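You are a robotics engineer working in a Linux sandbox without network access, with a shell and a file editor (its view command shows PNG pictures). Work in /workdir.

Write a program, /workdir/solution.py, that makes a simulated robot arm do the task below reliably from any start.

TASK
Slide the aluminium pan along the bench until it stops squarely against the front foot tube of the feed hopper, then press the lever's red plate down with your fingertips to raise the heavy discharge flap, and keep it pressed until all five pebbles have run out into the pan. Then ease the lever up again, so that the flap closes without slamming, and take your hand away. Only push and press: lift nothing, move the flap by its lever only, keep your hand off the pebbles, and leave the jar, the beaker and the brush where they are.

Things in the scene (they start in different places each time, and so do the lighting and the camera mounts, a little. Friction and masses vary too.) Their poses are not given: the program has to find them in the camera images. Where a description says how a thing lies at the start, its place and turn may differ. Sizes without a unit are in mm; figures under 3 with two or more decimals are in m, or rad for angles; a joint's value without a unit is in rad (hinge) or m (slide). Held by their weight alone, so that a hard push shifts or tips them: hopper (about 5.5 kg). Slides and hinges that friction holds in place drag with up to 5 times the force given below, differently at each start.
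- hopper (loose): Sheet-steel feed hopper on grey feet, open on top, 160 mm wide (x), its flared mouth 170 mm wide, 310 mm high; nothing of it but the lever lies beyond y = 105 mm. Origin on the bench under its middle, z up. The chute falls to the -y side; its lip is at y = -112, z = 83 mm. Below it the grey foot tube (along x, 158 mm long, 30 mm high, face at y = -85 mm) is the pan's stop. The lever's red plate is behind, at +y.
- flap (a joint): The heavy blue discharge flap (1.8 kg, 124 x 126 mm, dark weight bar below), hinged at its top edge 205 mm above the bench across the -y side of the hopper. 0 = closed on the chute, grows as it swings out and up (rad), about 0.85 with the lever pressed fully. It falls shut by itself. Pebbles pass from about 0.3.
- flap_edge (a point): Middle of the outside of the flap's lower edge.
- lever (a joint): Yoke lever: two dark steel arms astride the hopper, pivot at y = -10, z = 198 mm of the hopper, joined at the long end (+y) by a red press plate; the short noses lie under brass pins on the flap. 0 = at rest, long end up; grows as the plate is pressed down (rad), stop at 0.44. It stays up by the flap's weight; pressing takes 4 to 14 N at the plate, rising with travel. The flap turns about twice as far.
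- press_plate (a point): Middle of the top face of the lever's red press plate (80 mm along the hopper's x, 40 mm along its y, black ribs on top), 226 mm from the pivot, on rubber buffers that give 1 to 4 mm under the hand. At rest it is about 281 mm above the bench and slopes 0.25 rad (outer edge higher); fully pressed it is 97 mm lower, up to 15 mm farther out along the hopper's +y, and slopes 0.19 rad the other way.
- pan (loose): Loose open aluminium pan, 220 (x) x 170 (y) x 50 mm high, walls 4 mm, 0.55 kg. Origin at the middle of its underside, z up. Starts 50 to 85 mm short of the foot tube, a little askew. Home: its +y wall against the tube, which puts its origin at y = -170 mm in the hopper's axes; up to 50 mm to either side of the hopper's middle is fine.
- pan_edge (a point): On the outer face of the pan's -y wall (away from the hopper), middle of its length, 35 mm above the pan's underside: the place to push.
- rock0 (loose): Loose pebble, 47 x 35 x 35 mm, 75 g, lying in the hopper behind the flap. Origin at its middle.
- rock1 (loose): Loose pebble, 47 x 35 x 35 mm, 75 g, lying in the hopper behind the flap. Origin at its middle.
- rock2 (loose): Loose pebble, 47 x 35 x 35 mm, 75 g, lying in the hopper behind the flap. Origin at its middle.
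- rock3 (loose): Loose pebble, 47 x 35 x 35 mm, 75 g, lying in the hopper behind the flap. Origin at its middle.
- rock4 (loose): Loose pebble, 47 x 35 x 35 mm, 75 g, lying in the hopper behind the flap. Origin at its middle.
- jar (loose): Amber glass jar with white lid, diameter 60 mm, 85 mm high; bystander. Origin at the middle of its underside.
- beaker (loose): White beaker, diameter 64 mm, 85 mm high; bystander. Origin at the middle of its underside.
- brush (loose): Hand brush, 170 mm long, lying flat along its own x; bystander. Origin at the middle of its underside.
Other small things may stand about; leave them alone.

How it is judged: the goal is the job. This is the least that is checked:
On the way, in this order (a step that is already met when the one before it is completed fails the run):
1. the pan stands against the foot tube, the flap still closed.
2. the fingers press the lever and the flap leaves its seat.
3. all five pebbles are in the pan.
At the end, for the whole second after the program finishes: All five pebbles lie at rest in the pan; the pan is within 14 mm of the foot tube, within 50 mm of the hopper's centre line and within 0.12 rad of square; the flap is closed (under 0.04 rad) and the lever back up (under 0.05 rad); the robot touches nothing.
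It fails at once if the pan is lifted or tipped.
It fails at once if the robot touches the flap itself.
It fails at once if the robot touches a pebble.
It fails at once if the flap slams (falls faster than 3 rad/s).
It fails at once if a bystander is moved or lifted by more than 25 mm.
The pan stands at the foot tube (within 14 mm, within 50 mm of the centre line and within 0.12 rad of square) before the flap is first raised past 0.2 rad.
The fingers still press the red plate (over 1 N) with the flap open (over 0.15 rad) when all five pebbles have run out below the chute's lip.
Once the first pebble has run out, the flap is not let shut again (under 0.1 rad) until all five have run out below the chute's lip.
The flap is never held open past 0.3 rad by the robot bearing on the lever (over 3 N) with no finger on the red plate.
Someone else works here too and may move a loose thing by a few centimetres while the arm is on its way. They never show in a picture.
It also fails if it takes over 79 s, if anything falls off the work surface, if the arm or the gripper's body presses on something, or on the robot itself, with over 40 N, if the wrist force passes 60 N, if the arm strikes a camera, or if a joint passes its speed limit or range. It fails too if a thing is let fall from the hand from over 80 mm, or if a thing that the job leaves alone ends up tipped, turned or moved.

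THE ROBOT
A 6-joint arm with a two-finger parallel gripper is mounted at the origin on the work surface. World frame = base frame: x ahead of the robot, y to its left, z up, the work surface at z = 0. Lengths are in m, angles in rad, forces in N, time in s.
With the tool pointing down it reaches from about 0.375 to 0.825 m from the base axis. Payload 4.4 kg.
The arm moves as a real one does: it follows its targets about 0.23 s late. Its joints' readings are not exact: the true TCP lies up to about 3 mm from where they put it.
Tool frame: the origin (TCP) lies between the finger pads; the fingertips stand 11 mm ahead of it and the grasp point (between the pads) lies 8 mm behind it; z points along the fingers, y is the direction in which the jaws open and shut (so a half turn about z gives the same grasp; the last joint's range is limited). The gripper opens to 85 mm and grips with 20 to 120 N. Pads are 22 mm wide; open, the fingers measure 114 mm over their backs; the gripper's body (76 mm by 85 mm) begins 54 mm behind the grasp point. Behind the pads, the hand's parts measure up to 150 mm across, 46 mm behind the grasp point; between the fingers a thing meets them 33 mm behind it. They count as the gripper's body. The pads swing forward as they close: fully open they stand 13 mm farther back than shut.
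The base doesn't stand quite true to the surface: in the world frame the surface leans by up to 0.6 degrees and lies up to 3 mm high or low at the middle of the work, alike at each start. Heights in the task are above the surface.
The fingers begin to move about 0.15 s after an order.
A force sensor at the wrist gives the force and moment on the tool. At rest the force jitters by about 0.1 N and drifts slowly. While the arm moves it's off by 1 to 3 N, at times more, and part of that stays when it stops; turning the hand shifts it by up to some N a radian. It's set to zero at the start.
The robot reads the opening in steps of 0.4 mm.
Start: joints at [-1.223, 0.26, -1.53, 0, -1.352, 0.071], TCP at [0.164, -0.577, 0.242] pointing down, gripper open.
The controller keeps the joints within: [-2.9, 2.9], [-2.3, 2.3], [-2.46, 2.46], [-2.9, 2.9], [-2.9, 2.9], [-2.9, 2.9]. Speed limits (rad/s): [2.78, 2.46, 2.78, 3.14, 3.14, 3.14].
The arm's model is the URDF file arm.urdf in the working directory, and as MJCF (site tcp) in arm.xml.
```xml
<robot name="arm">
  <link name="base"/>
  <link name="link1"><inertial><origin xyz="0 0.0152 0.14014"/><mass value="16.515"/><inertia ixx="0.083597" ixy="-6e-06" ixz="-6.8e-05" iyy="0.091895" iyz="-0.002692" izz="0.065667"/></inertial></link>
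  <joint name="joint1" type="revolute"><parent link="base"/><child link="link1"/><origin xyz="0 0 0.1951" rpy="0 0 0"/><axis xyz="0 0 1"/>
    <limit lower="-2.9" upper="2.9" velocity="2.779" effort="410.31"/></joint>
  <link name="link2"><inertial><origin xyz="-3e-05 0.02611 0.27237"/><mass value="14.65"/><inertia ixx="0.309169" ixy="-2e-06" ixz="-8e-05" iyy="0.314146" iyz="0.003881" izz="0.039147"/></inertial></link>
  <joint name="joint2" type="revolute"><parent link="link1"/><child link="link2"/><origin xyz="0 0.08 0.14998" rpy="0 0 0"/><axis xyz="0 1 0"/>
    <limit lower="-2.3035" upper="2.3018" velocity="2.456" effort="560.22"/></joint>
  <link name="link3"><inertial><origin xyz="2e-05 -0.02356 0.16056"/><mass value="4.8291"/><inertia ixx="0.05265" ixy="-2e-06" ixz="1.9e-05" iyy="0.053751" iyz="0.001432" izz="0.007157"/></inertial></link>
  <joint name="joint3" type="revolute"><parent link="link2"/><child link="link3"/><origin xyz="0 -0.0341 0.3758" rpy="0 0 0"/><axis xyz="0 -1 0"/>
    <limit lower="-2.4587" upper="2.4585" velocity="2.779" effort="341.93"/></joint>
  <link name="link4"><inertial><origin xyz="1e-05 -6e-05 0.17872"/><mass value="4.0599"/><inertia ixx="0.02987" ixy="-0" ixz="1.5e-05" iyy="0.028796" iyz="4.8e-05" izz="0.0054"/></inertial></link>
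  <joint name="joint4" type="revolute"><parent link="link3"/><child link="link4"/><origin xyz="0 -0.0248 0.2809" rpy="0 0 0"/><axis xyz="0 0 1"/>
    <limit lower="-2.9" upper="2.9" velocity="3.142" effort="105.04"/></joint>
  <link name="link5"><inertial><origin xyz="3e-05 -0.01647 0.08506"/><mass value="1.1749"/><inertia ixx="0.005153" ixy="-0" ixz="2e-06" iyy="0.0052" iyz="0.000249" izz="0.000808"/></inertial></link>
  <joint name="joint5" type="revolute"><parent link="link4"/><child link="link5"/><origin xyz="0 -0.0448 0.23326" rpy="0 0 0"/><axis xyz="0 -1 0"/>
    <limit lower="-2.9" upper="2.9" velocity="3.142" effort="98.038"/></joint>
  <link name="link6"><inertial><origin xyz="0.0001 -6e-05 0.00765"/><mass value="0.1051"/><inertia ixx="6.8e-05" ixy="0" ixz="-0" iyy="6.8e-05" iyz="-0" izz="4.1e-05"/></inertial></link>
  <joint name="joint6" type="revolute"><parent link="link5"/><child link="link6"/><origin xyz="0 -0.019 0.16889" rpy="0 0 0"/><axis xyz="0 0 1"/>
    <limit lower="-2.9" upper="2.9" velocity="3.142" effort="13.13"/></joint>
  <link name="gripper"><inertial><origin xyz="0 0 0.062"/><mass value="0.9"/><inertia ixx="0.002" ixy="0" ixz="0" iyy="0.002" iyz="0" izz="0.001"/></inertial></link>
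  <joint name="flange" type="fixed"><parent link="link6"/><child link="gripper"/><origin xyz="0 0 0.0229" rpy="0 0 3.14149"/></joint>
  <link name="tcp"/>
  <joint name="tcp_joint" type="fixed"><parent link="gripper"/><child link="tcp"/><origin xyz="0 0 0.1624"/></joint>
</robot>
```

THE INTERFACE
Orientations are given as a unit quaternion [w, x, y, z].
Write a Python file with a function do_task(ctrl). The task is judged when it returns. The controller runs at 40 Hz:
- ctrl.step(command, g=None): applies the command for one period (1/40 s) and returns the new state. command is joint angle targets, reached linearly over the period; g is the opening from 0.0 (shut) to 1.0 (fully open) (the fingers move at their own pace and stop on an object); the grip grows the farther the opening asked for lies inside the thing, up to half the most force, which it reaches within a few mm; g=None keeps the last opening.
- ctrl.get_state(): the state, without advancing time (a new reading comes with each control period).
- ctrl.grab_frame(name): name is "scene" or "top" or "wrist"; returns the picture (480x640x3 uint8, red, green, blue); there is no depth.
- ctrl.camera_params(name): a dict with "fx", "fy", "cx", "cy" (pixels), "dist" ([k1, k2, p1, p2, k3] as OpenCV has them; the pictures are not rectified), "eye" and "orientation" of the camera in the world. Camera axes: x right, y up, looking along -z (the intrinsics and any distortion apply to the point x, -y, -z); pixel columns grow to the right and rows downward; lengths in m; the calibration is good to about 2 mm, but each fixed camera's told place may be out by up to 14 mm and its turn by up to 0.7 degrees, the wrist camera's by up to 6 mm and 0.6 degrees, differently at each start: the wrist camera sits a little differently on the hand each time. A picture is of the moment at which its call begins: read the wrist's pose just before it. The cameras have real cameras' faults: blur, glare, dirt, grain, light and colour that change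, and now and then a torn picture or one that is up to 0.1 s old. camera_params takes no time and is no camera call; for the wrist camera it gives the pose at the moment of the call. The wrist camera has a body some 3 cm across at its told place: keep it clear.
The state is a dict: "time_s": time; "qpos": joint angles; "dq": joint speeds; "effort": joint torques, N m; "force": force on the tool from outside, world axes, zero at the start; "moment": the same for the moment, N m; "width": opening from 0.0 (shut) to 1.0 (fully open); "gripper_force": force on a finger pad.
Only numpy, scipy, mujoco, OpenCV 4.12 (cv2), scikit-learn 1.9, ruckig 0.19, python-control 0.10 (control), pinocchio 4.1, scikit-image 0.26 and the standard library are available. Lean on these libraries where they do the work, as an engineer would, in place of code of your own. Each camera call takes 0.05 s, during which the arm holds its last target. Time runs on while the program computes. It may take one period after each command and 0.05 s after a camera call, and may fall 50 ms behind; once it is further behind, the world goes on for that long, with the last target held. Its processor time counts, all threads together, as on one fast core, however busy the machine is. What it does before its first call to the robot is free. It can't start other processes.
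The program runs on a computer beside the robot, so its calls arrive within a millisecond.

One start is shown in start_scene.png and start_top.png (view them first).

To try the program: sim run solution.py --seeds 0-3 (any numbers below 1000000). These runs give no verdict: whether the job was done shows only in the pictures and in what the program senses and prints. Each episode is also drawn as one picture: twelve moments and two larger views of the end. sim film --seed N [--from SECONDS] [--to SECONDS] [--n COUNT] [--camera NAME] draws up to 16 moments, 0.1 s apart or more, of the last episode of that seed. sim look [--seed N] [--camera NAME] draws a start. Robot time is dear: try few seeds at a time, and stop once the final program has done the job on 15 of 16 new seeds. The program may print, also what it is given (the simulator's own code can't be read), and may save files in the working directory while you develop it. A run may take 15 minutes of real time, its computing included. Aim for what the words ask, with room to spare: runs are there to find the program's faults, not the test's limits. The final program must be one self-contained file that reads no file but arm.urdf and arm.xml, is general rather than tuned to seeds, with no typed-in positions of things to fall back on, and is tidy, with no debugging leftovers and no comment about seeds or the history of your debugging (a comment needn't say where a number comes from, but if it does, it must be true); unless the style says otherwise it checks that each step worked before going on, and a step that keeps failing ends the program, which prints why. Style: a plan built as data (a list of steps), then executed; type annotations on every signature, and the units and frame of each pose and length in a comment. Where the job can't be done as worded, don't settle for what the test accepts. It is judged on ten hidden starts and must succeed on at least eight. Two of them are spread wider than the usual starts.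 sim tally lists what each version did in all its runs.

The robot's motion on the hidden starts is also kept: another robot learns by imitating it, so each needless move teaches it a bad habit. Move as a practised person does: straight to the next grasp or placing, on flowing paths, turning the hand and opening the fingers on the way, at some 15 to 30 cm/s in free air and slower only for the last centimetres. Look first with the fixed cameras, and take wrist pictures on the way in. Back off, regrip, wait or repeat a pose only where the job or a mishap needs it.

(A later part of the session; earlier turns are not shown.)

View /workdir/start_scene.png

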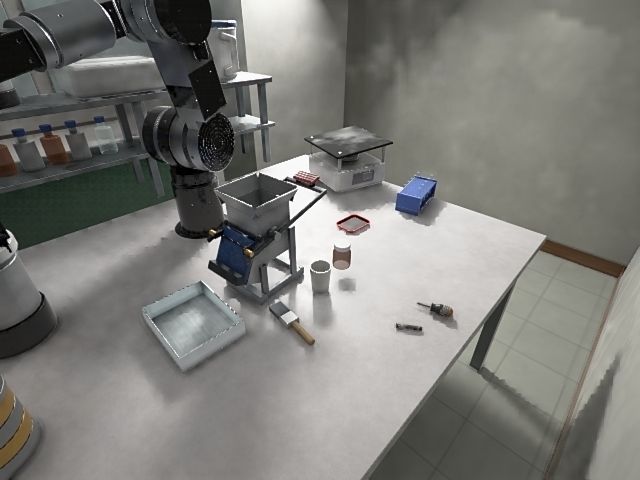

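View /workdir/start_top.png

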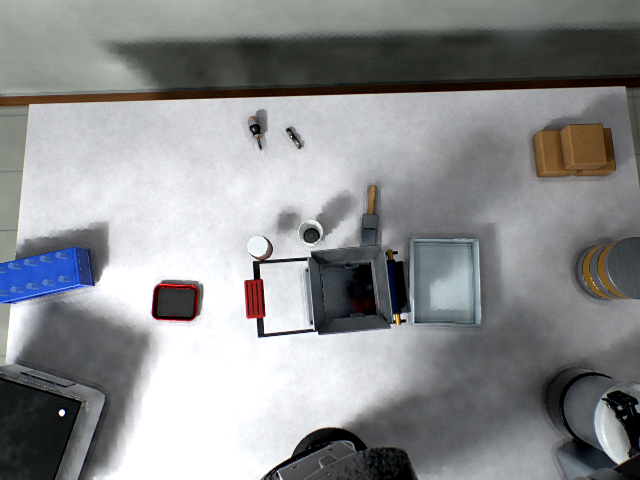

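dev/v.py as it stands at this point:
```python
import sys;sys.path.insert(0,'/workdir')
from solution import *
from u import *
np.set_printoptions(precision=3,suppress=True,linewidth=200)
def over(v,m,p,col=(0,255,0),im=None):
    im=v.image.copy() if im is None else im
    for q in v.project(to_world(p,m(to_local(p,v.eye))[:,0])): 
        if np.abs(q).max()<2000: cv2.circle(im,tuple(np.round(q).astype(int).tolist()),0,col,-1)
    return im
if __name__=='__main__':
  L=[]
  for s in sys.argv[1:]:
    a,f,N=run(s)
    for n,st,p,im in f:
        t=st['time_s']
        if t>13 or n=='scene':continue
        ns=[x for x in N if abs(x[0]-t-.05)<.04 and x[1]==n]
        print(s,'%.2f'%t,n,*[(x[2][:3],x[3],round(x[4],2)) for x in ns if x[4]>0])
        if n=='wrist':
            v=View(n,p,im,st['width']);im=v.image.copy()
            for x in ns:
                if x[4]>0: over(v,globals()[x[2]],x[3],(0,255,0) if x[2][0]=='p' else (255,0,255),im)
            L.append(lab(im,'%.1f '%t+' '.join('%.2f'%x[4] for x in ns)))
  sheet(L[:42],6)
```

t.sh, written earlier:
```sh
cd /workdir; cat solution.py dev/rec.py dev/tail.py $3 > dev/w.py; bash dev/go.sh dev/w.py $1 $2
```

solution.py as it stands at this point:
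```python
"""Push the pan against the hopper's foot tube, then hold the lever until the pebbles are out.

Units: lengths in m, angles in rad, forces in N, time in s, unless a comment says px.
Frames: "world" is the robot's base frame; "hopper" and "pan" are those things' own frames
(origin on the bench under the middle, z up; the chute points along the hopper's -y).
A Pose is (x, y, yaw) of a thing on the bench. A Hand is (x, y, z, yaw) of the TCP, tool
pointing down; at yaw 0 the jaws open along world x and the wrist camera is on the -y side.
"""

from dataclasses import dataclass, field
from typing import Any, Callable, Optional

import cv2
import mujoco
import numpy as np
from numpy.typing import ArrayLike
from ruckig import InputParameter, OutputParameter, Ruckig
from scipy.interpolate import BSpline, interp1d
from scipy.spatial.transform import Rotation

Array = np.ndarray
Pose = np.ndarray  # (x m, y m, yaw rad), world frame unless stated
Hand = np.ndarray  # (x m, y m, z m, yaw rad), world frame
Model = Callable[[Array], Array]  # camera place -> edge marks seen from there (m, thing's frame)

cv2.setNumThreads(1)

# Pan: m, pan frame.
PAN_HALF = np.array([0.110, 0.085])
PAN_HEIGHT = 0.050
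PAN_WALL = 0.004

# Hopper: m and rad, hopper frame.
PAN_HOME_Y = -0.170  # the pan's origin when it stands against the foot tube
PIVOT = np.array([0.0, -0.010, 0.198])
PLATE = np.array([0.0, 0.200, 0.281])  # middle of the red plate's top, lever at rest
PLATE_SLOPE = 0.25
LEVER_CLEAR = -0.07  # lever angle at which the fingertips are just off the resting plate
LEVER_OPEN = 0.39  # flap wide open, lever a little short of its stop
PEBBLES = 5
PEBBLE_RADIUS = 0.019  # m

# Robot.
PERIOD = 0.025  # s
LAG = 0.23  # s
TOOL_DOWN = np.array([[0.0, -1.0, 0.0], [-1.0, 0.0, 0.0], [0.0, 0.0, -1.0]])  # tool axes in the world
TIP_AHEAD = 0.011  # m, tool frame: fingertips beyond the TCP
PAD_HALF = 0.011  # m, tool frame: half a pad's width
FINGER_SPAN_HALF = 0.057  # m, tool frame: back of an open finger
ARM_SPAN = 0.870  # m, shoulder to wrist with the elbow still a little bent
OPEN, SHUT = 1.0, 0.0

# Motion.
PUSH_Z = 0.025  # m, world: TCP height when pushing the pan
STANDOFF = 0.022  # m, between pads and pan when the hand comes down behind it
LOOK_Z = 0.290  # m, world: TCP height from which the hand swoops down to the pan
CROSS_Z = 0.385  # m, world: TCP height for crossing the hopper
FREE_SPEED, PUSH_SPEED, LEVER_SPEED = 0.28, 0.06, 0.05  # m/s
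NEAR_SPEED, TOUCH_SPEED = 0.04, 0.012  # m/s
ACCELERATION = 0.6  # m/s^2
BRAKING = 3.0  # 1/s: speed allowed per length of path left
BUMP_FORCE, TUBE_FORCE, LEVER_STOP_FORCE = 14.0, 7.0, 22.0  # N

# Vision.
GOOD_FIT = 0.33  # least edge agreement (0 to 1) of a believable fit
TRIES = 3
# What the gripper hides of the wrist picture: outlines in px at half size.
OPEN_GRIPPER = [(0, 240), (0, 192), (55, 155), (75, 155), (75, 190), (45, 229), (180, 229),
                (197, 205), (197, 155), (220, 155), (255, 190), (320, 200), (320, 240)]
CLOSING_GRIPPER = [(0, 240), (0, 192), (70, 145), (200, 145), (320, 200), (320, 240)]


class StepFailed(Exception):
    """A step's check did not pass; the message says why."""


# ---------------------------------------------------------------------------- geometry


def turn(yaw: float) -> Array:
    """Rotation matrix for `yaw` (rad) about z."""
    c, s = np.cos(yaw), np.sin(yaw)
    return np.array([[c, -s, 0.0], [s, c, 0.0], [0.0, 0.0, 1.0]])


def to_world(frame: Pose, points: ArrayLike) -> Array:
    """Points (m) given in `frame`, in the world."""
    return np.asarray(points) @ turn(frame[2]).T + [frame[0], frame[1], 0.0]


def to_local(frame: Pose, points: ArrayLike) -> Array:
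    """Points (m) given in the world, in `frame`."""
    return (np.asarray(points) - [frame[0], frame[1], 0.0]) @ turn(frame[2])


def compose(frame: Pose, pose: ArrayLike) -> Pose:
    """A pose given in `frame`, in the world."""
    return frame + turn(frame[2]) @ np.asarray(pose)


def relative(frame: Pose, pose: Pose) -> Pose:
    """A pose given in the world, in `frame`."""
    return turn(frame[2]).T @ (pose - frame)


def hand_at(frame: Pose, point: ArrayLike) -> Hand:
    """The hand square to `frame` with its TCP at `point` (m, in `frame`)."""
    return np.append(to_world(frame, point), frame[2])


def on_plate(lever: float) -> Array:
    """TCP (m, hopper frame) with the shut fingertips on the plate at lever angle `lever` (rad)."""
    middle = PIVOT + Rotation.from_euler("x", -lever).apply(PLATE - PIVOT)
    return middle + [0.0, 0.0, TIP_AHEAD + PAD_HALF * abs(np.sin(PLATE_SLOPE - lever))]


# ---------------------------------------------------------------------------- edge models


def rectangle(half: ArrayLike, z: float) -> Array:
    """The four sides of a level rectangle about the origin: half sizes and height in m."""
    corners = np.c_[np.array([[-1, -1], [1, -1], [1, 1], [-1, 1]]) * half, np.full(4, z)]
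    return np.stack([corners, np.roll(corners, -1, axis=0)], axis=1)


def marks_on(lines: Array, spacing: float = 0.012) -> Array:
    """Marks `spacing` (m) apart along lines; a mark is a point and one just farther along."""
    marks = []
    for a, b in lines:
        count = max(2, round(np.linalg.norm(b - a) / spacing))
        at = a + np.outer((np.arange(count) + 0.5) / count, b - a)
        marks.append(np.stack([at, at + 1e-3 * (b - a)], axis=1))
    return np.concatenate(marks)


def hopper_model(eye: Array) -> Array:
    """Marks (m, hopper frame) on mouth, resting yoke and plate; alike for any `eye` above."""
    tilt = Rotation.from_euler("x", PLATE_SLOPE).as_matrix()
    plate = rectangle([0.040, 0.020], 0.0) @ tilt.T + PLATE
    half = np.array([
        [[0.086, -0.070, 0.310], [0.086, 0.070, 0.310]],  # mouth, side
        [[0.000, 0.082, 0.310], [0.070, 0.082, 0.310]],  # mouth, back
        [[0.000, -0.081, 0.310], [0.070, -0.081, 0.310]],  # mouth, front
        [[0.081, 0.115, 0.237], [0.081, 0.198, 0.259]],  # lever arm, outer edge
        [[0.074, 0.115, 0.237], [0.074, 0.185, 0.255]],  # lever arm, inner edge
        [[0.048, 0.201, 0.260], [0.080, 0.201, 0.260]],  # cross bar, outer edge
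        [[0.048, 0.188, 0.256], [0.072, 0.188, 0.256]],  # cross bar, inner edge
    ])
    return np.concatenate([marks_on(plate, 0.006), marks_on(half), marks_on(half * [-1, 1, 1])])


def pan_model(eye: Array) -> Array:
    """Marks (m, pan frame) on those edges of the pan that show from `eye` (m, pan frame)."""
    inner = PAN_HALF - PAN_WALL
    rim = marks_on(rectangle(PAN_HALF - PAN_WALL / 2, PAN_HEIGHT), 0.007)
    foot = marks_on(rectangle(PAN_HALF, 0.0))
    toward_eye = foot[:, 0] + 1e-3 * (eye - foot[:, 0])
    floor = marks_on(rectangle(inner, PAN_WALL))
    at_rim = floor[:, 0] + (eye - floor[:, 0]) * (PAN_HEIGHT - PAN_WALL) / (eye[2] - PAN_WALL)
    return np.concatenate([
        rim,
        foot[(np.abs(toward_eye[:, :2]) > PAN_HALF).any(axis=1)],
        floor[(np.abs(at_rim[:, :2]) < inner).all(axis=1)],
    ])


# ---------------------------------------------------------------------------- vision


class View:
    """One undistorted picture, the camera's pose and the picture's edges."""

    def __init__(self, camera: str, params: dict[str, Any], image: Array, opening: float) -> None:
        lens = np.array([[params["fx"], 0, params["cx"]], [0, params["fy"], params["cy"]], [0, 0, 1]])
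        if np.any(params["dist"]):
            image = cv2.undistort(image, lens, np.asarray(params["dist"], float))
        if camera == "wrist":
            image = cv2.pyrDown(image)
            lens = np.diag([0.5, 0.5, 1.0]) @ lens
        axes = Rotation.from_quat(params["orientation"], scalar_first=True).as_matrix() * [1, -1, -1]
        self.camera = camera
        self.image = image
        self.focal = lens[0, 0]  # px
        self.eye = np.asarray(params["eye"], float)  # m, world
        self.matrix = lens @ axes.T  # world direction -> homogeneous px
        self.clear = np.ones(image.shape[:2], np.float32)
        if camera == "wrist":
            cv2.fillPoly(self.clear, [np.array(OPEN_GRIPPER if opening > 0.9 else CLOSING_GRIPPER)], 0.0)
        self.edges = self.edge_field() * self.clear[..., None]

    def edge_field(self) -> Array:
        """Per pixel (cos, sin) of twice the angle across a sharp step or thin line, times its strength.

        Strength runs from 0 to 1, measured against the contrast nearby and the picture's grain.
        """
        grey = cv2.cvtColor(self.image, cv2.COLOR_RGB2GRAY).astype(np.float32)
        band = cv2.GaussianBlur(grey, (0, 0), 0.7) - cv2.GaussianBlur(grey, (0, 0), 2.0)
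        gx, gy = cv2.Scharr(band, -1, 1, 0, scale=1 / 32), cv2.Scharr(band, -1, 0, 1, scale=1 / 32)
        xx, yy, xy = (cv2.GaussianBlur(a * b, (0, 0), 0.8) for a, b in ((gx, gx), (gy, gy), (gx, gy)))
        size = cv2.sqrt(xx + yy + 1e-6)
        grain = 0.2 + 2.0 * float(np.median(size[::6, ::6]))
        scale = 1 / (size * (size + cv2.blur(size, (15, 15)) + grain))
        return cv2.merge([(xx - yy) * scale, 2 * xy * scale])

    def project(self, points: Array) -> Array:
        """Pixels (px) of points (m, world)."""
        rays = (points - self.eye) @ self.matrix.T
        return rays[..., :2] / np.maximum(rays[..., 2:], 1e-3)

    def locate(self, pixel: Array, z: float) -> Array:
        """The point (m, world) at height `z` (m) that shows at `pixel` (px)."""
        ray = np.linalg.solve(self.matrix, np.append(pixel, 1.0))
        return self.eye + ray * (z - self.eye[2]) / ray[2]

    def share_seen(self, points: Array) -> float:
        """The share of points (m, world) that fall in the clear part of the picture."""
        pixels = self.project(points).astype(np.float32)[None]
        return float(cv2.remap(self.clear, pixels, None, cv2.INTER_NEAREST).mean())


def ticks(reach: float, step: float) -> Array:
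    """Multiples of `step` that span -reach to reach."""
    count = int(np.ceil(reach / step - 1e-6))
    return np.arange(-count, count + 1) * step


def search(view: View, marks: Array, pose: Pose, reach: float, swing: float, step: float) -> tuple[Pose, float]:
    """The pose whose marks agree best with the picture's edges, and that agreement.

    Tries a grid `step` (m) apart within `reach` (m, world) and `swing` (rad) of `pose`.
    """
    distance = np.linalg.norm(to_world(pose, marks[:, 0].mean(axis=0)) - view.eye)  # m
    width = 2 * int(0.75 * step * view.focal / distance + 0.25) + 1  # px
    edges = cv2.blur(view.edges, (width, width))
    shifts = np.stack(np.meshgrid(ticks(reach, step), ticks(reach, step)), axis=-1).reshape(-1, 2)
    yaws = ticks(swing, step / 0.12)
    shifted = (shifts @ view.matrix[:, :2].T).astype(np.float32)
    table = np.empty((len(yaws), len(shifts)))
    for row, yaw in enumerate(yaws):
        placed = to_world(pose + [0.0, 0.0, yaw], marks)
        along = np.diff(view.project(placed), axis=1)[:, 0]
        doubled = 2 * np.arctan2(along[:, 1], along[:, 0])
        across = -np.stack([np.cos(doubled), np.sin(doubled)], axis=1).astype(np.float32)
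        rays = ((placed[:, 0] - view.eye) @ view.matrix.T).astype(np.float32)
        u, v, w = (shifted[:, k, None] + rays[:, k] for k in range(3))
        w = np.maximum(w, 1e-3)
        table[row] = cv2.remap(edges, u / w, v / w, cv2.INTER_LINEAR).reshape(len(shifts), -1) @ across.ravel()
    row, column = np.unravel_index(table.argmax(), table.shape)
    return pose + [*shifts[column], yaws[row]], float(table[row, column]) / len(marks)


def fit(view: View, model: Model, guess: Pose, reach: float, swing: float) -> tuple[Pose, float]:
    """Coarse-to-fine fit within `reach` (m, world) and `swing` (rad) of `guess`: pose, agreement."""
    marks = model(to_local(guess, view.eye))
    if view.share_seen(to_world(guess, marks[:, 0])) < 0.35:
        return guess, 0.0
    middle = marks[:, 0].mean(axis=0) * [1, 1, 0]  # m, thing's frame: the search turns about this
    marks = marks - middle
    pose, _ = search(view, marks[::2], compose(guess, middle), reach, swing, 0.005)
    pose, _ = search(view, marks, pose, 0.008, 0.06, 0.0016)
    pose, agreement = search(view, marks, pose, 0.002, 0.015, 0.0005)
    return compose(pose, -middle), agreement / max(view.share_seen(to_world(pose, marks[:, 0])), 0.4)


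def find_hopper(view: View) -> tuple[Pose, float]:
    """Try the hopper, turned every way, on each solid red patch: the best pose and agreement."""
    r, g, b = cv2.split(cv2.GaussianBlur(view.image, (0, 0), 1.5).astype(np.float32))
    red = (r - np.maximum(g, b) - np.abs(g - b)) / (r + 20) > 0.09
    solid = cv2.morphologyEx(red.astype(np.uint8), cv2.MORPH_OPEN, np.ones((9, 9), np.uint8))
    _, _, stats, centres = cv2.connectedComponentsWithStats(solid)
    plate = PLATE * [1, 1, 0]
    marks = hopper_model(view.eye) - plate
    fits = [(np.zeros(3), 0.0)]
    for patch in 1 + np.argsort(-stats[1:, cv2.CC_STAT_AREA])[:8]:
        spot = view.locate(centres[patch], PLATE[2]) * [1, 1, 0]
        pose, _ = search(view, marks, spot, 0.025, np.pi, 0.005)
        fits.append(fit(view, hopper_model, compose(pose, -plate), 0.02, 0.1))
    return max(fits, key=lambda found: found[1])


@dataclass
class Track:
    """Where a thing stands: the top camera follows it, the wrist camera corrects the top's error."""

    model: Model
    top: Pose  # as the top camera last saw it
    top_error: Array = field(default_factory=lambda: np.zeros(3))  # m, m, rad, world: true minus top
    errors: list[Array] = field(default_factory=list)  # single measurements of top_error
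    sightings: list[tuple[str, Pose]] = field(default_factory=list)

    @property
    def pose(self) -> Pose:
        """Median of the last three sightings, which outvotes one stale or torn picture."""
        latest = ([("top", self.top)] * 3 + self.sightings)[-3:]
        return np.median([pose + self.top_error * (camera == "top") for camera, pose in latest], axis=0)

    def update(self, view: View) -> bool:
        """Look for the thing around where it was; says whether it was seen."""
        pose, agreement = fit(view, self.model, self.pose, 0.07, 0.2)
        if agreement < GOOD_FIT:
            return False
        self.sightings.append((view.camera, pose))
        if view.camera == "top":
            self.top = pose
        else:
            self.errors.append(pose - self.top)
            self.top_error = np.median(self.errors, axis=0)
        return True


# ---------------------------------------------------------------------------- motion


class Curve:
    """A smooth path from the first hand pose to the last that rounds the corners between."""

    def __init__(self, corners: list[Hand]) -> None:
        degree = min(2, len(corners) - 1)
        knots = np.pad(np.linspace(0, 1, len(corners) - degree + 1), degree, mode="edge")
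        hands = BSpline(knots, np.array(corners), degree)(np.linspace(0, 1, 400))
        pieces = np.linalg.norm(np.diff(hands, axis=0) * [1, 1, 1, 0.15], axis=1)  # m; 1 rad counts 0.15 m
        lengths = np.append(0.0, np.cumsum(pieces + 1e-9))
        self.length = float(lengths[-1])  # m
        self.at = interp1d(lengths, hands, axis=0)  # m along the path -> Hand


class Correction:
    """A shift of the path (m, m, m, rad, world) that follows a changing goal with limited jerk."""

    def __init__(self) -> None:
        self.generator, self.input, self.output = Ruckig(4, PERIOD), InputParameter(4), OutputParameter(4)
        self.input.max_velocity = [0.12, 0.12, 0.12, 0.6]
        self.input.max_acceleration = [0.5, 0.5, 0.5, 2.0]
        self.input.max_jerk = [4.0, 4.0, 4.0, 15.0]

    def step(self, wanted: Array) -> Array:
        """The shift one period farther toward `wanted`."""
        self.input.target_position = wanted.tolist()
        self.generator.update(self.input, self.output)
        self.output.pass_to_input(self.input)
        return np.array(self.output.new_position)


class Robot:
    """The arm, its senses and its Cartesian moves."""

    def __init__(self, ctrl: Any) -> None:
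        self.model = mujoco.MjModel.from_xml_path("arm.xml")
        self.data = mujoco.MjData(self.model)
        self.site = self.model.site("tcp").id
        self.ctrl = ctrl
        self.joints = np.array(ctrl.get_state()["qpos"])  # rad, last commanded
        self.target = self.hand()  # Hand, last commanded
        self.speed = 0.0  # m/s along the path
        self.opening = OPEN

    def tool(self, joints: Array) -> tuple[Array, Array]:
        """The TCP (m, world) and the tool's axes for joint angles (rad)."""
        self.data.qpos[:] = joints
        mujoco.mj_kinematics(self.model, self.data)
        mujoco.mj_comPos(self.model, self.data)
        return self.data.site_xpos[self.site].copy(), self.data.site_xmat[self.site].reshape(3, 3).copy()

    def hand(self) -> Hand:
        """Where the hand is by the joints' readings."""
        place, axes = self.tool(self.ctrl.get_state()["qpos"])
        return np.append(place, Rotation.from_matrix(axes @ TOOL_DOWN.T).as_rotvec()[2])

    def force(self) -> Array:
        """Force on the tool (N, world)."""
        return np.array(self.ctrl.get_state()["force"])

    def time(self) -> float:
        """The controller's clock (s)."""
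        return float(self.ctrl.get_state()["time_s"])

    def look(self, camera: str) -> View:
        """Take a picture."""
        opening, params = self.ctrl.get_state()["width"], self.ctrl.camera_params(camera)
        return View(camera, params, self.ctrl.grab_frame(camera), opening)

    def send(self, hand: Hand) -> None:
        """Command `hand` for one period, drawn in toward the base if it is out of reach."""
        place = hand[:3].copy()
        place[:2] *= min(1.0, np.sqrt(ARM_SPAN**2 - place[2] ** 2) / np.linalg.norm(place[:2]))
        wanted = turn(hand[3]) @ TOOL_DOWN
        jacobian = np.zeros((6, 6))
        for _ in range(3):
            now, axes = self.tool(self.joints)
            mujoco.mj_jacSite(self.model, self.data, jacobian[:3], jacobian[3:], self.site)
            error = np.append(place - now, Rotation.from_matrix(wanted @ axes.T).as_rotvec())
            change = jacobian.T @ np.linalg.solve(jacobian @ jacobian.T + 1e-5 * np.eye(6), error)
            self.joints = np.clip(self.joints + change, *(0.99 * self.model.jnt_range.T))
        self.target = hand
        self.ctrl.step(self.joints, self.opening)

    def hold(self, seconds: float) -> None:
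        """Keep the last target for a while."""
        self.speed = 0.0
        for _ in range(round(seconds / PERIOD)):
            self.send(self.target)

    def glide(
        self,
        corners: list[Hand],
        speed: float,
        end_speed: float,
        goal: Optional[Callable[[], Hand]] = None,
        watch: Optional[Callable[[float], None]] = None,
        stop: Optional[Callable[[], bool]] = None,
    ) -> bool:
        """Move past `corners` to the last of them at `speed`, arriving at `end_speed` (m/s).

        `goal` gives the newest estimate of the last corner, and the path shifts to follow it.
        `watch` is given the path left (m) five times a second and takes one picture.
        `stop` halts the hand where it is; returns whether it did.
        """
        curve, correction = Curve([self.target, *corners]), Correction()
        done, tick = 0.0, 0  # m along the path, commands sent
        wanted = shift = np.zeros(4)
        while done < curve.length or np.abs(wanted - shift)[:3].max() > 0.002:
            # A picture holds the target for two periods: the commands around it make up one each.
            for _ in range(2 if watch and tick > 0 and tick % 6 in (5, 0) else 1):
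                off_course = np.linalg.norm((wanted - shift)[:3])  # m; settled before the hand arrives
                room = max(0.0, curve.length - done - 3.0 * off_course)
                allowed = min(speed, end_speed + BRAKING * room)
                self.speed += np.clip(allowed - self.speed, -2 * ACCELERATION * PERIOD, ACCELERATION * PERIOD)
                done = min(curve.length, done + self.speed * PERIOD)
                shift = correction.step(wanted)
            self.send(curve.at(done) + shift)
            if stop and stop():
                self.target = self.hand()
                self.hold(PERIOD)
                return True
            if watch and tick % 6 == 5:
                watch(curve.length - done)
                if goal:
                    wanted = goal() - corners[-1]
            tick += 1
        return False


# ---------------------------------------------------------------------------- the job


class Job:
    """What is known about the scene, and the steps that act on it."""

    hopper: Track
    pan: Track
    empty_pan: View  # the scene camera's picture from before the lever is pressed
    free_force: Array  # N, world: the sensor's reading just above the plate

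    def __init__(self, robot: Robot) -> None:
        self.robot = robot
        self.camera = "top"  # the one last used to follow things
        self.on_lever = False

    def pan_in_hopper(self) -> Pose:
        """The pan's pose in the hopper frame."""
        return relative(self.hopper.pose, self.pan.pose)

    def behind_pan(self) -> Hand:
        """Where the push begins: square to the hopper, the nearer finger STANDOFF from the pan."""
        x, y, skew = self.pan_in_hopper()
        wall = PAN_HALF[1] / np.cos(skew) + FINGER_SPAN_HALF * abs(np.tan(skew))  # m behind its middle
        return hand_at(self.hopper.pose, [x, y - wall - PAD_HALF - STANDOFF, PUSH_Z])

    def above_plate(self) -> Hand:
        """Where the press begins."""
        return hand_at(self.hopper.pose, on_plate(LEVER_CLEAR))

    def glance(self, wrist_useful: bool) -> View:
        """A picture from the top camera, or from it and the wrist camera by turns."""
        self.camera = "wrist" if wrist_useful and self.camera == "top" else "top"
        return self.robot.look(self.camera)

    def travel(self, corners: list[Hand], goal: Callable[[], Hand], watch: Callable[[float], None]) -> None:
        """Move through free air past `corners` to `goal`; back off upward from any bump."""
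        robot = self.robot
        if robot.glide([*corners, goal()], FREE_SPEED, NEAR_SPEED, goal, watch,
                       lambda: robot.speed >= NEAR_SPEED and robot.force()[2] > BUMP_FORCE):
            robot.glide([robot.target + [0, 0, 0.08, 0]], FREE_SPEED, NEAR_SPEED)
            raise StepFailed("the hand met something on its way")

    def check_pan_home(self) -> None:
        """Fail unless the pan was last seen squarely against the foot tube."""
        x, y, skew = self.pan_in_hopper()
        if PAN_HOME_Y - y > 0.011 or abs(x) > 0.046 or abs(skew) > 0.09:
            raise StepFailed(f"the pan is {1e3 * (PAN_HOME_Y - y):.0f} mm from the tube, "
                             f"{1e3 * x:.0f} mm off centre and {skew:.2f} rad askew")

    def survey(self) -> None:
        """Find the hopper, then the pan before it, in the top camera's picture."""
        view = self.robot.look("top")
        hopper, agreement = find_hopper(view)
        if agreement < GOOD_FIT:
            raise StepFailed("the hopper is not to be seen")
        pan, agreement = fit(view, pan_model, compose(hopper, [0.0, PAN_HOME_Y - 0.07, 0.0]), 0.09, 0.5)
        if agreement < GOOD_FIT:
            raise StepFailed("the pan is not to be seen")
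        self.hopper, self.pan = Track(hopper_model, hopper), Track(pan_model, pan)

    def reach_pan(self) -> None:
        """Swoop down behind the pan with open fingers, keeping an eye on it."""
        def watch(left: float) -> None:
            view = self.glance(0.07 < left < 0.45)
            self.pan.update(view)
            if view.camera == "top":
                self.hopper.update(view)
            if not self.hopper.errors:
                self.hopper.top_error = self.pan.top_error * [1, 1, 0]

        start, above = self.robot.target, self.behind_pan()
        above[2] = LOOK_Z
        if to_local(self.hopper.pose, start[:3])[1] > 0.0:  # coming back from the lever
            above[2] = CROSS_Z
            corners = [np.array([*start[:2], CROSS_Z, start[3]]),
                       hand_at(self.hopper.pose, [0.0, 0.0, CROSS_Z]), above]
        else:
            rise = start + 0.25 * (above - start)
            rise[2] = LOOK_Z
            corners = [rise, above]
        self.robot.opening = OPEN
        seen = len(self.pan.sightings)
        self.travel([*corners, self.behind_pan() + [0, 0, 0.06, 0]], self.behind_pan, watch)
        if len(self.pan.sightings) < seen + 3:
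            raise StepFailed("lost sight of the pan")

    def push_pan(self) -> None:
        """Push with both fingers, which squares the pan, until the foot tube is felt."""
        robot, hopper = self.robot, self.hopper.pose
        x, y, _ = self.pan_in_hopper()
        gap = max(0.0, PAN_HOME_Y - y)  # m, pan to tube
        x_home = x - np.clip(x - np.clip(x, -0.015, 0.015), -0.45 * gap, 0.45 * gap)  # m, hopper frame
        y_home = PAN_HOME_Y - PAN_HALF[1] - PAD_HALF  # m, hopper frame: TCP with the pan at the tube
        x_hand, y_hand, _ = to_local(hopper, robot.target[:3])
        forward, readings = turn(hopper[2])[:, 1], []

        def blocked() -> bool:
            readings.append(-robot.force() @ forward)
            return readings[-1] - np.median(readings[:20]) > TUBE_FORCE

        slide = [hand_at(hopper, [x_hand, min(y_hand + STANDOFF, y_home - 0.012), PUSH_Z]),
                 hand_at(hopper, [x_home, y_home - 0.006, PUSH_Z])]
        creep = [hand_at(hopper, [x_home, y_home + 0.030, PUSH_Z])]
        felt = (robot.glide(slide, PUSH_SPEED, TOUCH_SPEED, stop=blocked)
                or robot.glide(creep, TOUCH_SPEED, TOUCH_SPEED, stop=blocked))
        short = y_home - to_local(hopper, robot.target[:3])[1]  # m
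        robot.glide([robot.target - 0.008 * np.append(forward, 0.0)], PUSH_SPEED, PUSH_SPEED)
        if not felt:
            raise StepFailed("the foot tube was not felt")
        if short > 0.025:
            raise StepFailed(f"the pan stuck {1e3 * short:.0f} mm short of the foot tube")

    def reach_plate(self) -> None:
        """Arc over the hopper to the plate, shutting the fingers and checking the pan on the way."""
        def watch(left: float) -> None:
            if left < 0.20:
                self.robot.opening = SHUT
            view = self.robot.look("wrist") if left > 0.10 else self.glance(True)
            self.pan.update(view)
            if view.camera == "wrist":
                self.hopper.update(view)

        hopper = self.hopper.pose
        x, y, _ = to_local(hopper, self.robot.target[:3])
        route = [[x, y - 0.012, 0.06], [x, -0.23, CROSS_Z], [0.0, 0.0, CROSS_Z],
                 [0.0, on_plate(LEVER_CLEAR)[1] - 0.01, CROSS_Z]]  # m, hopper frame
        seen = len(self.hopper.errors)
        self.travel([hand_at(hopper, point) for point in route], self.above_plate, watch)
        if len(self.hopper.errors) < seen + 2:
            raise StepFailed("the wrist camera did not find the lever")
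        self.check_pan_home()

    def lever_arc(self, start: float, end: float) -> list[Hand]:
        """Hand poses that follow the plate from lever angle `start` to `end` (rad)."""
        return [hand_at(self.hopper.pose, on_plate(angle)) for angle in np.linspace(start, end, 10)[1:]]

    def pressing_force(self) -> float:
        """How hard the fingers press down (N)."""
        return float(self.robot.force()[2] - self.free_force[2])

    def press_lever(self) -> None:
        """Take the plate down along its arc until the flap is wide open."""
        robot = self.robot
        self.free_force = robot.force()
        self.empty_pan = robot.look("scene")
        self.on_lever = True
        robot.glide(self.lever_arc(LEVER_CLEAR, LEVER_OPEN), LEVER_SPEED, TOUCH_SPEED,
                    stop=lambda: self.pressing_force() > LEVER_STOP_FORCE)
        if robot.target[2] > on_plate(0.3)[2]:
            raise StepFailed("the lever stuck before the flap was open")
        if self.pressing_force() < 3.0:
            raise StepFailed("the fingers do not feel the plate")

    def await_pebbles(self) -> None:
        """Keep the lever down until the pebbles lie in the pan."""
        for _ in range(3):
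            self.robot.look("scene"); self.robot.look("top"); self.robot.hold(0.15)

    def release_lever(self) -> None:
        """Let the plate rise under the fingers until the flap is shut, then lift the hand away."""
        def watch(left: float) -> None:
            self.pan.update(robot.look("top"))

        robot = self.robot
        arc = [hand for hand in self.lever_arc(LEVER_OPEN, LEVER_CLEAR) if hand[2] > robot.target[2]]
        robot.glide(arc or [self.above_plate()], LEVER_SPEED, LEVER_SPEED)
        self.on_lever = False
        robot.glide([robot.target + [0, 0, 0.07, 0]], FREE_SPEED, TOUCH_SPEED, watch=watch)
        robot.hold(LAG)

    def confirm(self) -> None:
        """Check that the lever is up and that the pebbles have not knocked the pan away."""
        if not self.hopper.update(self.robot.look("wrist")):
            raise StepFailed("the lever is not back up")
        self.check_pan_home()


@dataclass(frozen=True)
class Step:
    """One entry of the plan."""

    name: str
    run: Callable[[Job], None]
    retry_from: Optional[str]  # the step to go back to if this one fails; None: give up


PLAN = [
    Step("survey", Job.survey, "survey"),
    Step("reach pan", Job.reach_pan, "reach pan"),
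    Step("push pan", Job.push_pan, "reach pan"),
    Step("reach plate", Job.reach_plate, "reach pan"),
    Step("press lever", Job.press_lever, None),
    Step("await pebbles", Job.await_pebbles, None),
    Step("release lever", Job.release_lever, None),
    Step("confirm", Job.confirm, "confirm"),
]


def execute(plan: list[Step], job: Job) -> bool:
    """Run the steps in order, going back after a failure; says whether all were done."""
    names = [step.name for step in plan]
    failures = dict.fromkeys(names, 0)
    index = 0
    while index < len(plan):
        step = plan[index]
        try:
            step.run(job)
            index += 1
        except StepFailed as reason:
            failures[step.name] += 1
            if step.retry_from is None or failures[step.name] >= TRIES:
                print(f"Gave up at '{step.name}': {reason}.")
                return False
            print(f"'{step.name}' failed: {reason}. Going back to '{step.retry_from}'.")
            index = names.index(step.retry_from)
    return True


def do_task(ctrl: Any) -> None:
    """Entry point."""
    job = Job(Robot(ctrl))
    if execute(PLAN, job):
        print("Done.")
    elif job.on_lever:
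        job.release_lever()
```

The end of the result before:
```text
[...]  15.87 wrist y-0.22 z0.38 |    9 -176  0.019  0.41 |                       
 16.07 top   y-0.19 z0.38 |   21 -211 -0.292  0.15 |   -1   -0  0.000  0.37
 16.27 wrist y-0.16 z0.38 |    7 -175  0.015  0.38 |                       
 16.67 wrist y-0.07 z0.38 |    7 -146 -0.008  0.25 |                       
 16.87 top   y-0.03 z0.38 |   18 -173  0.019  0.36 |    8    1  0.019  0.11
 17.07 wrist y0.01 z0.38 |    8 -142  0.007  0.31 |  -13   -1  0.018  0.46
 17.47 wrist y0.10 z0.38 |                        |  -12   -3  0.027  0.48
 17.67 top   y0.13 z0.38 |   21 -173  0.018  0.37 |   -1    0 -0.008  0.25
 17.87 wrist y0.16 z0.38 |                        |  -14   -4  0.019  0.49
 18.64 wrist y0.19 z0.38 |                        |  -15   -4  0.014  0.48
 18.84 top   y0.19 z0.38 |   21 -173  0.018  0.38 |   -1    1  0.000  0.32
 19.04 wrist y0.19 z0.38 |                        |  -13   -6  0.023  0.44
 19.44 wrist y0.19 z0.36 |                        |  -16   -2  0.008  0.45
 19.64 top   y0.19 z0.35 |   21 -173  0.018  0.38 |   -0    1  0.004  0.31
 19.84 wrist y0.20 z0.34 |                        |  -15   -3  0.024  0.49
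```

```bash
cd /workdir; cat > dev/ed.py <<'E'
s=open('/workdir/solution.py').read()
def rep(a,b):
    global s
    assert s.count(a)==1,(s.count(a),a); s=s.replace(a,b)
def cut(a,b,new):
    global s
    i=s.index(a);j=s.index(b,i); s=s[:i]+new+s[j:]
def save(): open('/workdir/solution.py','w').write(s)
E
cd dev; python3 - <<'E'
from ed import *
cut('@dataclass\nclass Track','# ---------------------------------------------------------------------------- motion','''class Track:
    """Where a thing stands: the top camera follows it, the wrist camera corrects the top's error.

    Both go by medians, which outvote a stale or torn picture.
    """

    def __init__(self, model: Model, seen: Pose) -> None:
        self.model = model
        self.sightings = [seen] * 2  # poses by the top camera
        self.errors = [np.zeros(3)]  # (m, m, rad), world: wrist's pose minus top's
        self.trusted = 1  # how many of the errors date from before the last sighting

    @property
    def seen(self) -> Pose:
        """The pose by the top camera alone."""
        return np.median(self.sightings[-3:], axis=0)

    @property
    def error(self) -> Array:
        """What to add to the top camera's pose (m, m, rad, world)."""
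        return np.median(self.errors[-5:], axis=0)

    @property
    def pose(self) -> Pose:
        """The best estimate of the pose."""
        return self.seen + self.error

    def expect(self, pose: Pose) -> None:
        """Take the thing to be at `pose` until the pictures show otherwise."""
        self.sightings += [pose - self.error] * 2

    def update(self, view: View) -> bool:
        """Look for the thing around where it was; says whether it was seen."""
        pose, agreement = fit(view, self.model, self.seen, 0.07, 0.25)
        if agreement < GOOD_FIT[view.camera]:
            return False
        if view.camera == "wrist":
            self.errors.append(pose - self.sightings[-1])
            return True
        if np.linalg.norm((pose - self.sightings[-1])[:2]) > 0.012:
            del self.errors[self.trusted:]  # the thing has moved, so these may hold its move
        self.sightings.append(pose)
        self.trusted = len(self.errors)
        return True


''')
rep('GOOD_FIT = 0.33  # least edge agreement (0 to 1) of a believable fit','GOOD_FIT = {"top": 0.21, "scene": 0.21, "wrist": 0.30}  # least edge agreement of a believable fit\nLOOK_EVERY = 4  # commands between two pictures on the move')
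rep('from dataclasses import dataclass, field','from dataclasses import dataclass')
rep('tick % 6 in (5, 0)','tick % LOOK_EVERY in (LOOK_EVERY - 1, 0)')
rep('tick % 6 == 5','tick % LOOK_EVERY == LOOK_EVERY - 1')
rep('five times a second','several times a second')
rep('        self.camera = "top"  # the one last used to follow things\n','')
rep('''        """The pan's pose in the hopper frame."""
        return relative(self.hopper.pose, self.pan.pose)''','''        """The pan's pose in the hopper frame; it cannot be past the foot tube."""
        return np.minimum(relative(self.hopper.pose, self.pan.pose), [np.inf, PAN_HOME_Y, np.inf])''')
cut('    def glance','    def check_pan_home','''    def travel(self, corners: list[Hand], goal: Callable[[], Hand], watch: Callable[[float], None]) -> None:
        """Move through free air past `corners` to `goal`; back off upward from any bump."""
        robot, start = self.robot, self.robot.time()

        def bumped() -> bool:
            return robot.time() > start + 2 * LAG and np.linalg.norm(robot.force()) > BUMP_FORCE

        if robot.glide([*corners, goal()], FREE_SPEED, NEAR_SPEED, goal, watch, bumped):
            robot.glide([robot.target + [0, 0, 0.05, 0]], FREE_SPEED, NEAR_SPEED)
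            raise StepFailed("the hand met something on its way")

''')
rep('''        if agreement < GOOD_FIT:
            raise StepFailed("the hopper''','''        if agreement < GOOD_FIT["top"]:
            raise StepFailed("the hopper''')
rep('''        if agreement < GOOD_FIT:
            raise StepFailed("the pan''','''        if agreement < GOOD_FIT["top"]:
            raise StepFailed("the pan''')
cut('        def watch(left: float) -> None:\n            view = self.glance(0.07','        start, above','''        cameras = cycle(["wrist", "wrist", "top"])

        def watch(left: float) -> None:
            view = self.robot.look(next(cameras) if 0.09 < left < 0.36 else "top")
            self.pan.update(view)
            if view.camera == "top":
                self.hopper.update(view)
            self.hopper.errors[0] = self.pan.error * [1, 1, 0]

''')
rep('from typing','from itertools import cycle\nfrom typing')
cut('        def blocked()','        short = y_home','''        def blocked(periods: int) -> bool:
            readings.append(-robot.force() @ forward)
            return min(readings[-periods:]) - np.median(readings[:20]) > TUBE_FORCE

        slide = [hand_at(hopper, [x_hand, min(y_hand + STANDOFF, y_home - 0.015), PUSH_Z]),
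                 hand_at(hopper, [x_home, y_home - 0.010, PUSH_Z])]
        creep = [hand_at(hopper, [x_home, y_home + 0.030, PUSH_Z])]
        # While sliding the force has to last, for the first touch of the pan gives a short spike.
        felt = (robot.glide(slide, PUSH_SPEED, TOUCH_SPEED, stop=lambda: blocked(3))
                or robot.glide(creep, TOUCH_SPEED, TOUCH_SPEED, stop=lambda: blocked(1)))
''')
rep('''mm short of the foot tube")
''','''mm short of the foot tube")
        self.pan.expect(compose(hopper, [x_home, PAN_HOME_Y, 0.0]))
''')
cut('            if left < 0.20:','        hopper = self.hopper.pose\n        x, y, _ = to_local','''            if left < 0.08:
                self.robot.opening = SHUT
            view = self.robot.look("wrist" if 0.06 < left < 0.23 else "top")
            self.hopper.update(view)
            if left <= 0.06:  # the arm no longer hides the pan
                self.pan.update(view)

''')
rep('''        if len(self.hopper.errors) < seen + 2:
            raise StepFailed("the wrist camera did not find the lever")''','''        if len(self.hopper.errors) + len(self.hopper.sightings) < seen + 3:
            raise StepFailed("lost sight of the hopper")''')
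rep('seen = len(self.hopper.errors)\n','seen = len(self.hopper.errors) + len(self.hopper.sightings)\n')
rep('0.28, 0.06, 0.05','0.26, 0.05, 0.05')
save()
E
python3 - <<'E'
from v import *
for s in range(16):
    d=load(s);o=[]
    for im in d['top'][1][:2]:
        v=View('top',d['top'][0],im,1);h,a=find_hopper(v);p,b=fit(v,pan_model,compose(h,[0,-.24,0]),.09,.5);o+=[h,'%.2f'%a,relative(h,p),'%.2f |'%b]
    q,c=fit(View('scene',d['scene'][0],d['scene'][1][0],1),pan_model,p,.07,.2)
    print(s,*o,q-p,'%.2f'%c)
E
bash t.sh 0-2
```

```text
0 [ 0.509  0.119 -0.318] 0.46 [ 0.014 -0.228  0.061] 0.50 | [ 0.509  0.118 -0.316] 0.46 [ 0.014 -0.228  0.057] 0.50 | [-0.031  0.01  -0.019] 0.33
1 [0.583 0.114 0.283] 0.48 [-0.009 -0.238 -0.017] 0.39 | [0.583 0.114 0.283] 0.48 [-0.009 -0.238 -0.018] 0.39 | [ 0.015 -0.017  0.019] 0.39
2 [ 0.552 -0.01  -0.267] 0.42 [ 0.01  -0.238 -0.101] 0.38 | [ 0.552 -0.01  -0.268] 0.42 [ 0.01  -0.238 -0.101] 0.37 | [-0.016  0.012 -0.004] 0.47
3 [0.463 0.073 0.051] 0.52 [-0.02  -0.245 -0.073] 0.48 | [0.463 0.073 0.051] 0.53 [-0.02  -0.246 -0.073] 0.47 | [-0.004  0.01  -0.013] 0.38
4 [ 0.5   -0.028 -0.308] 0.39 [ 0.018 -0.236 -0.049] 0.44 | [ 0.5   -0.028 -0.309] 0.39 [ 0.019 -0.236 -0.046] 0.44 | [-0.015 -0.005  0.015] 0.50
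5 [ 0.608  0.082 -0.144] 0.46 [-0.022 -0.246 -0.11 ] 0.48 | [ 0.608  0.082 -0.144] 0.46 [-0.023 -0.246 -0.11 ] 0.48 | [-0.002 -0.003  0.004] 0.43
6 [ 0.589  0.123 -0.078] 0.42 [ 0.029 -0.235 -0.028] 0.41 | [ 0.589  0.122 -0.079] 0.42 [ 0.029 -0.234 -0.028] 0.41 | [-0.004  0.005 -0.005] 0.39
7 [ 0.554  0.146 -0.167] 0.47 [-0.008 -0.224  0.07 ] 0.49 | [ 0.554  0.146 -0.167] 0.47 [-0.008 -0.224  0.07 ] 0.49 | [-0.018  0.016 -0.008] 0.38
8 [0.469 0.096 0.176] 0.47 [ 0.02  -0.241 -0.044] 0.49 | [0.469 0.096 0.172] 0.47 [ 0.021 -0.241 -0.04 ] 0.49 | [ 0.016 -0.004  0.01 ] 0.43
9 [0.479 0.053 0.163] 0.40 [ 0.01  -0.229  0.108] 0.32 | [0.479 0.053 0.163] 0.39 [ 0.01  -0.229  0.103] 0.32 | [-0.031  0.01   0.006] 0.31
10 [ 0.537  0.    -0.239] 0.43 [ 0.003 -0.244  0.089] 0.45 | [ 0.537  0.    -0.239] 0.43 [ 0.002 -0.244  0.088] 0.45 | [0.    0.003 0.   ] 0.52
11 [ 0.565  0.094 -0.309] 0.43 [-0.023 -0.225 -0.055] 0.41 | [ 0.568  0.094 -0.292] 0.45 [-0.032 -0.225 -0.066] 0.39 | [ 0.007 -0.013 -0.013] 0.35
12 [ 0.594  0.159 -0.208] 0.49 [-0.008 -0.25  -0.093] 0.51 | [ 0.594  0.159 -0.208] 0.49 [-0.008 -0.25  -0.093] 0.51 | [ 0.012 -0.012 -0.013] 0.44
13 [ 0.612  0.109 -0.158] 0.48 [-0.017 -0.229 -0.116] 0.42 | [ 0.612  0.109 -0.158] 0.48 [-0.017 -0.229 -0.116] 0.41 | [-0.017 -0.007 -0.009] 0.45
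14 [0.58  0.091 0.241] 0.47 [ 0.006 -0.241  0.051] 0.43 | [0.581 0.091 0.245] 0.47 [ 0.004 -0.241  0.046] 0.44 | [-0.007 -0.003 -0.004] 0.38
15 [ 0.56   0.052 -0.288] 0.47 [ 0.003 -0.256 -0.031] 0.46 | [ 0.561  0.051 -0.283] 0.48 [ 0.001 -0.256 -0.033] 0.46 | [-0.002 -0.002 -0.017] 0.48
seed 0: ran (16.7 s, 0.1 s of it while the program computed)
  peaks (forces smoothed over 0.04 s; joint_speed as a share of its limit): {'wrist_N': 13.4, 'joint_speed': 0.29}
  printed:
    survey        t=0.1 hop [ 0.509  0.119 -0.318] pan [ 0.014 -0.228  0.061] tcp [-0.11  -0.769  0.242] F [0. 0. 0.]
    reach pan     t=3.2 hop [ 0.508  0.123 -0.318] pan [ 0.016 -0.225  0.057] tcp [ 0.017 -0.348  0.025] F [2.3 1.6 2. ]
    push pan      t=5.2 hop [ 0.508  0.123 -0.318] pan [ 0.015 -0.17   0.   ] tcp [ 0.015 -0.287  0.025] F [ 7.3 17.   2.3]
    reach plate   t=8.7 hop [ 0.507  0.123 -0.287] pan [ 0.016 -0.17  -0.045] tcp [0.    0.194 0.31 ] F [2.2 2.  2.5]
    press lever   t=11.1 hop [ 0.507  0.123 -0.287] pan [ 0.016 -0.17  -0.045] tcp [0.    0.216 0.207] F [2.4 6.5 9.9]
    await pebbles t=11.8 hop [ 0.507  0.123 -0.287] pan [ 0.016 -0.17  -0.045] tcp [0.    0.216 0.207] F [ 2.3  6.4 10.2]
    release lever t=15.2 hop [ 0.507  0.123 -0.287] pan [ 0.014 -0.17  -0.053] tcp [0.    0.194 0.38 ] F [ 7.1  8.7 10.1]
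    confirm       t=15.3 hop [ 0.507  0.123 -0.286] pan [ 0.014 -0.17  -0.054] tcp [0.    0.194 0.38 ] F [0. 0. 0.]
    Done.
seed 1: ran (18.32 s, 0.17 s of it while the program computed)
  peaks (forces smoothed over 0.04 s; joint_speed as a share of its limit): {'wrist_N': 14.62, 'joint_speed': 0.23}
  printed:
    survey        t=0.1 hop [0.583 0.114 0.283] pan [-0.009 -0.238 -0.017] tcp [-0.596 -0.546  0.242] F [0. 0. 0.]
    reach pan     t=3.9 hop [0.603 0.102 0.283] pan [-0.007 -0.238 -0.017] tcp [-0.008 -0.357  0.025] F [2.3 2.  3. ]
    push pan      t=6.8 hop [0.603 0.102 0.283] pan [-0.007 -0.17   0.   ] tcp [-0.007 -0.276  0.025] F [ 4.9 15.4  2.2]
    reach plate   t=10.3 hop [0.601 0.104 0.293] pan [-0.008 -0.172 -0.006] tcp [0.    0.194 0.31 ] F [ 3.  11.4  2.4]
    press lever   t=12.7 hop [0.601 0.104 0.293] pan [-0.008 -0.172 -0.006] tcp [-0.     0.216  0.207] F [ 1.7  5.  13.8]
    await pebbles t=13.4 hop [0.601 0.104 0.293] pan [-0.008 -0.172 -0.006] tcp [-0.     0.216  0.207] F [ 1.2  5.9 13.7]
    release lever t=16.9 hop [0.601 0.104 0.293] pan [-0.01  -0.173  0.008] tcp [0.    0.194 0.38 ] F [ 7.4 10.1 13.7]
    confirm       t=16.9 hop [0.601 0.103 0.297] pan [-0.01  -0.172  0.004] tcp [0.001 0.195 0.38 ] F [0. 0. 0.]
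    Done.
seed 2: ran (16.66 s, 0.16 s of it while the program computed)
  peaks (forces smoothed over 0.04 s; joint_speed as a share of its limit): {'wrist_N': 15.05, 'joint_speed': 0.27}
  printed:
    survey        t=0.1 hop [ 0.552 -0.01  -0.267] pan [ 0.01  -0.238 -0.101] tcp [-0.225 -0.649  0.242] F [0. 0. 0.]
    reach pan     t=3.0 hop [ 0.541 -0.002 -0.267] pan [ 0.01  -0.237 -0.093] tcp [ 0.01  -0.36   0.025] F [1.9 1.9 2.6]
    push pan      t=5.1 hop [ 0.541 -0.002 -0.267] pan [ 0.01 -0.17  0.  ] tcp [ 0.01  -0.288  0.025] F [ 6.6 16.5  2.5]
    reach plate   t=8.6 hop [ 0.543 -0.002 -0.272] pan [ 0.002 -0.179 -0.005] tcp [0.    0.193 0.31 ] F [2.2 9.2 2.8]
    press lever   t=11.0 hop [ 0.543 -0.002 -0.272] pan [ 0.002 -0.179 -0.005] tcp [0.    0.216 0.207] F [ 3.8  7.9 11.9]
    await pebbles t=11.7 hop [ 0.543 -0.002 -0.272] pan [ 0.002 -0.179 -0.005] tcp [0.    0.216 0.207] F [ 3.8  6.3 12.2]
    release lever t=15.2 hop [ 0.543 -0.002 -0.272] pan [ 0.001 -0.181 -0.001] tcp [-0.     0.194  0.38 ] F [ 7.6 10.3 12.1]
    confirm       t=15.2 hop [ 0.542 -0.005 -0.27 ] pan [ 0.001 -0.178 -0.003] tcp [0.    0.197 0.38 ] F [0. 0. 0.]
    Done.
seed 0 drawn, picture: /workdir/pics/film_24_0.png
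seed 1 drawn, picture: /workdir/pics/film_24_1.png
seed 2 drawn, picture: /workdir/pics/film_24_2.png
3 run
```

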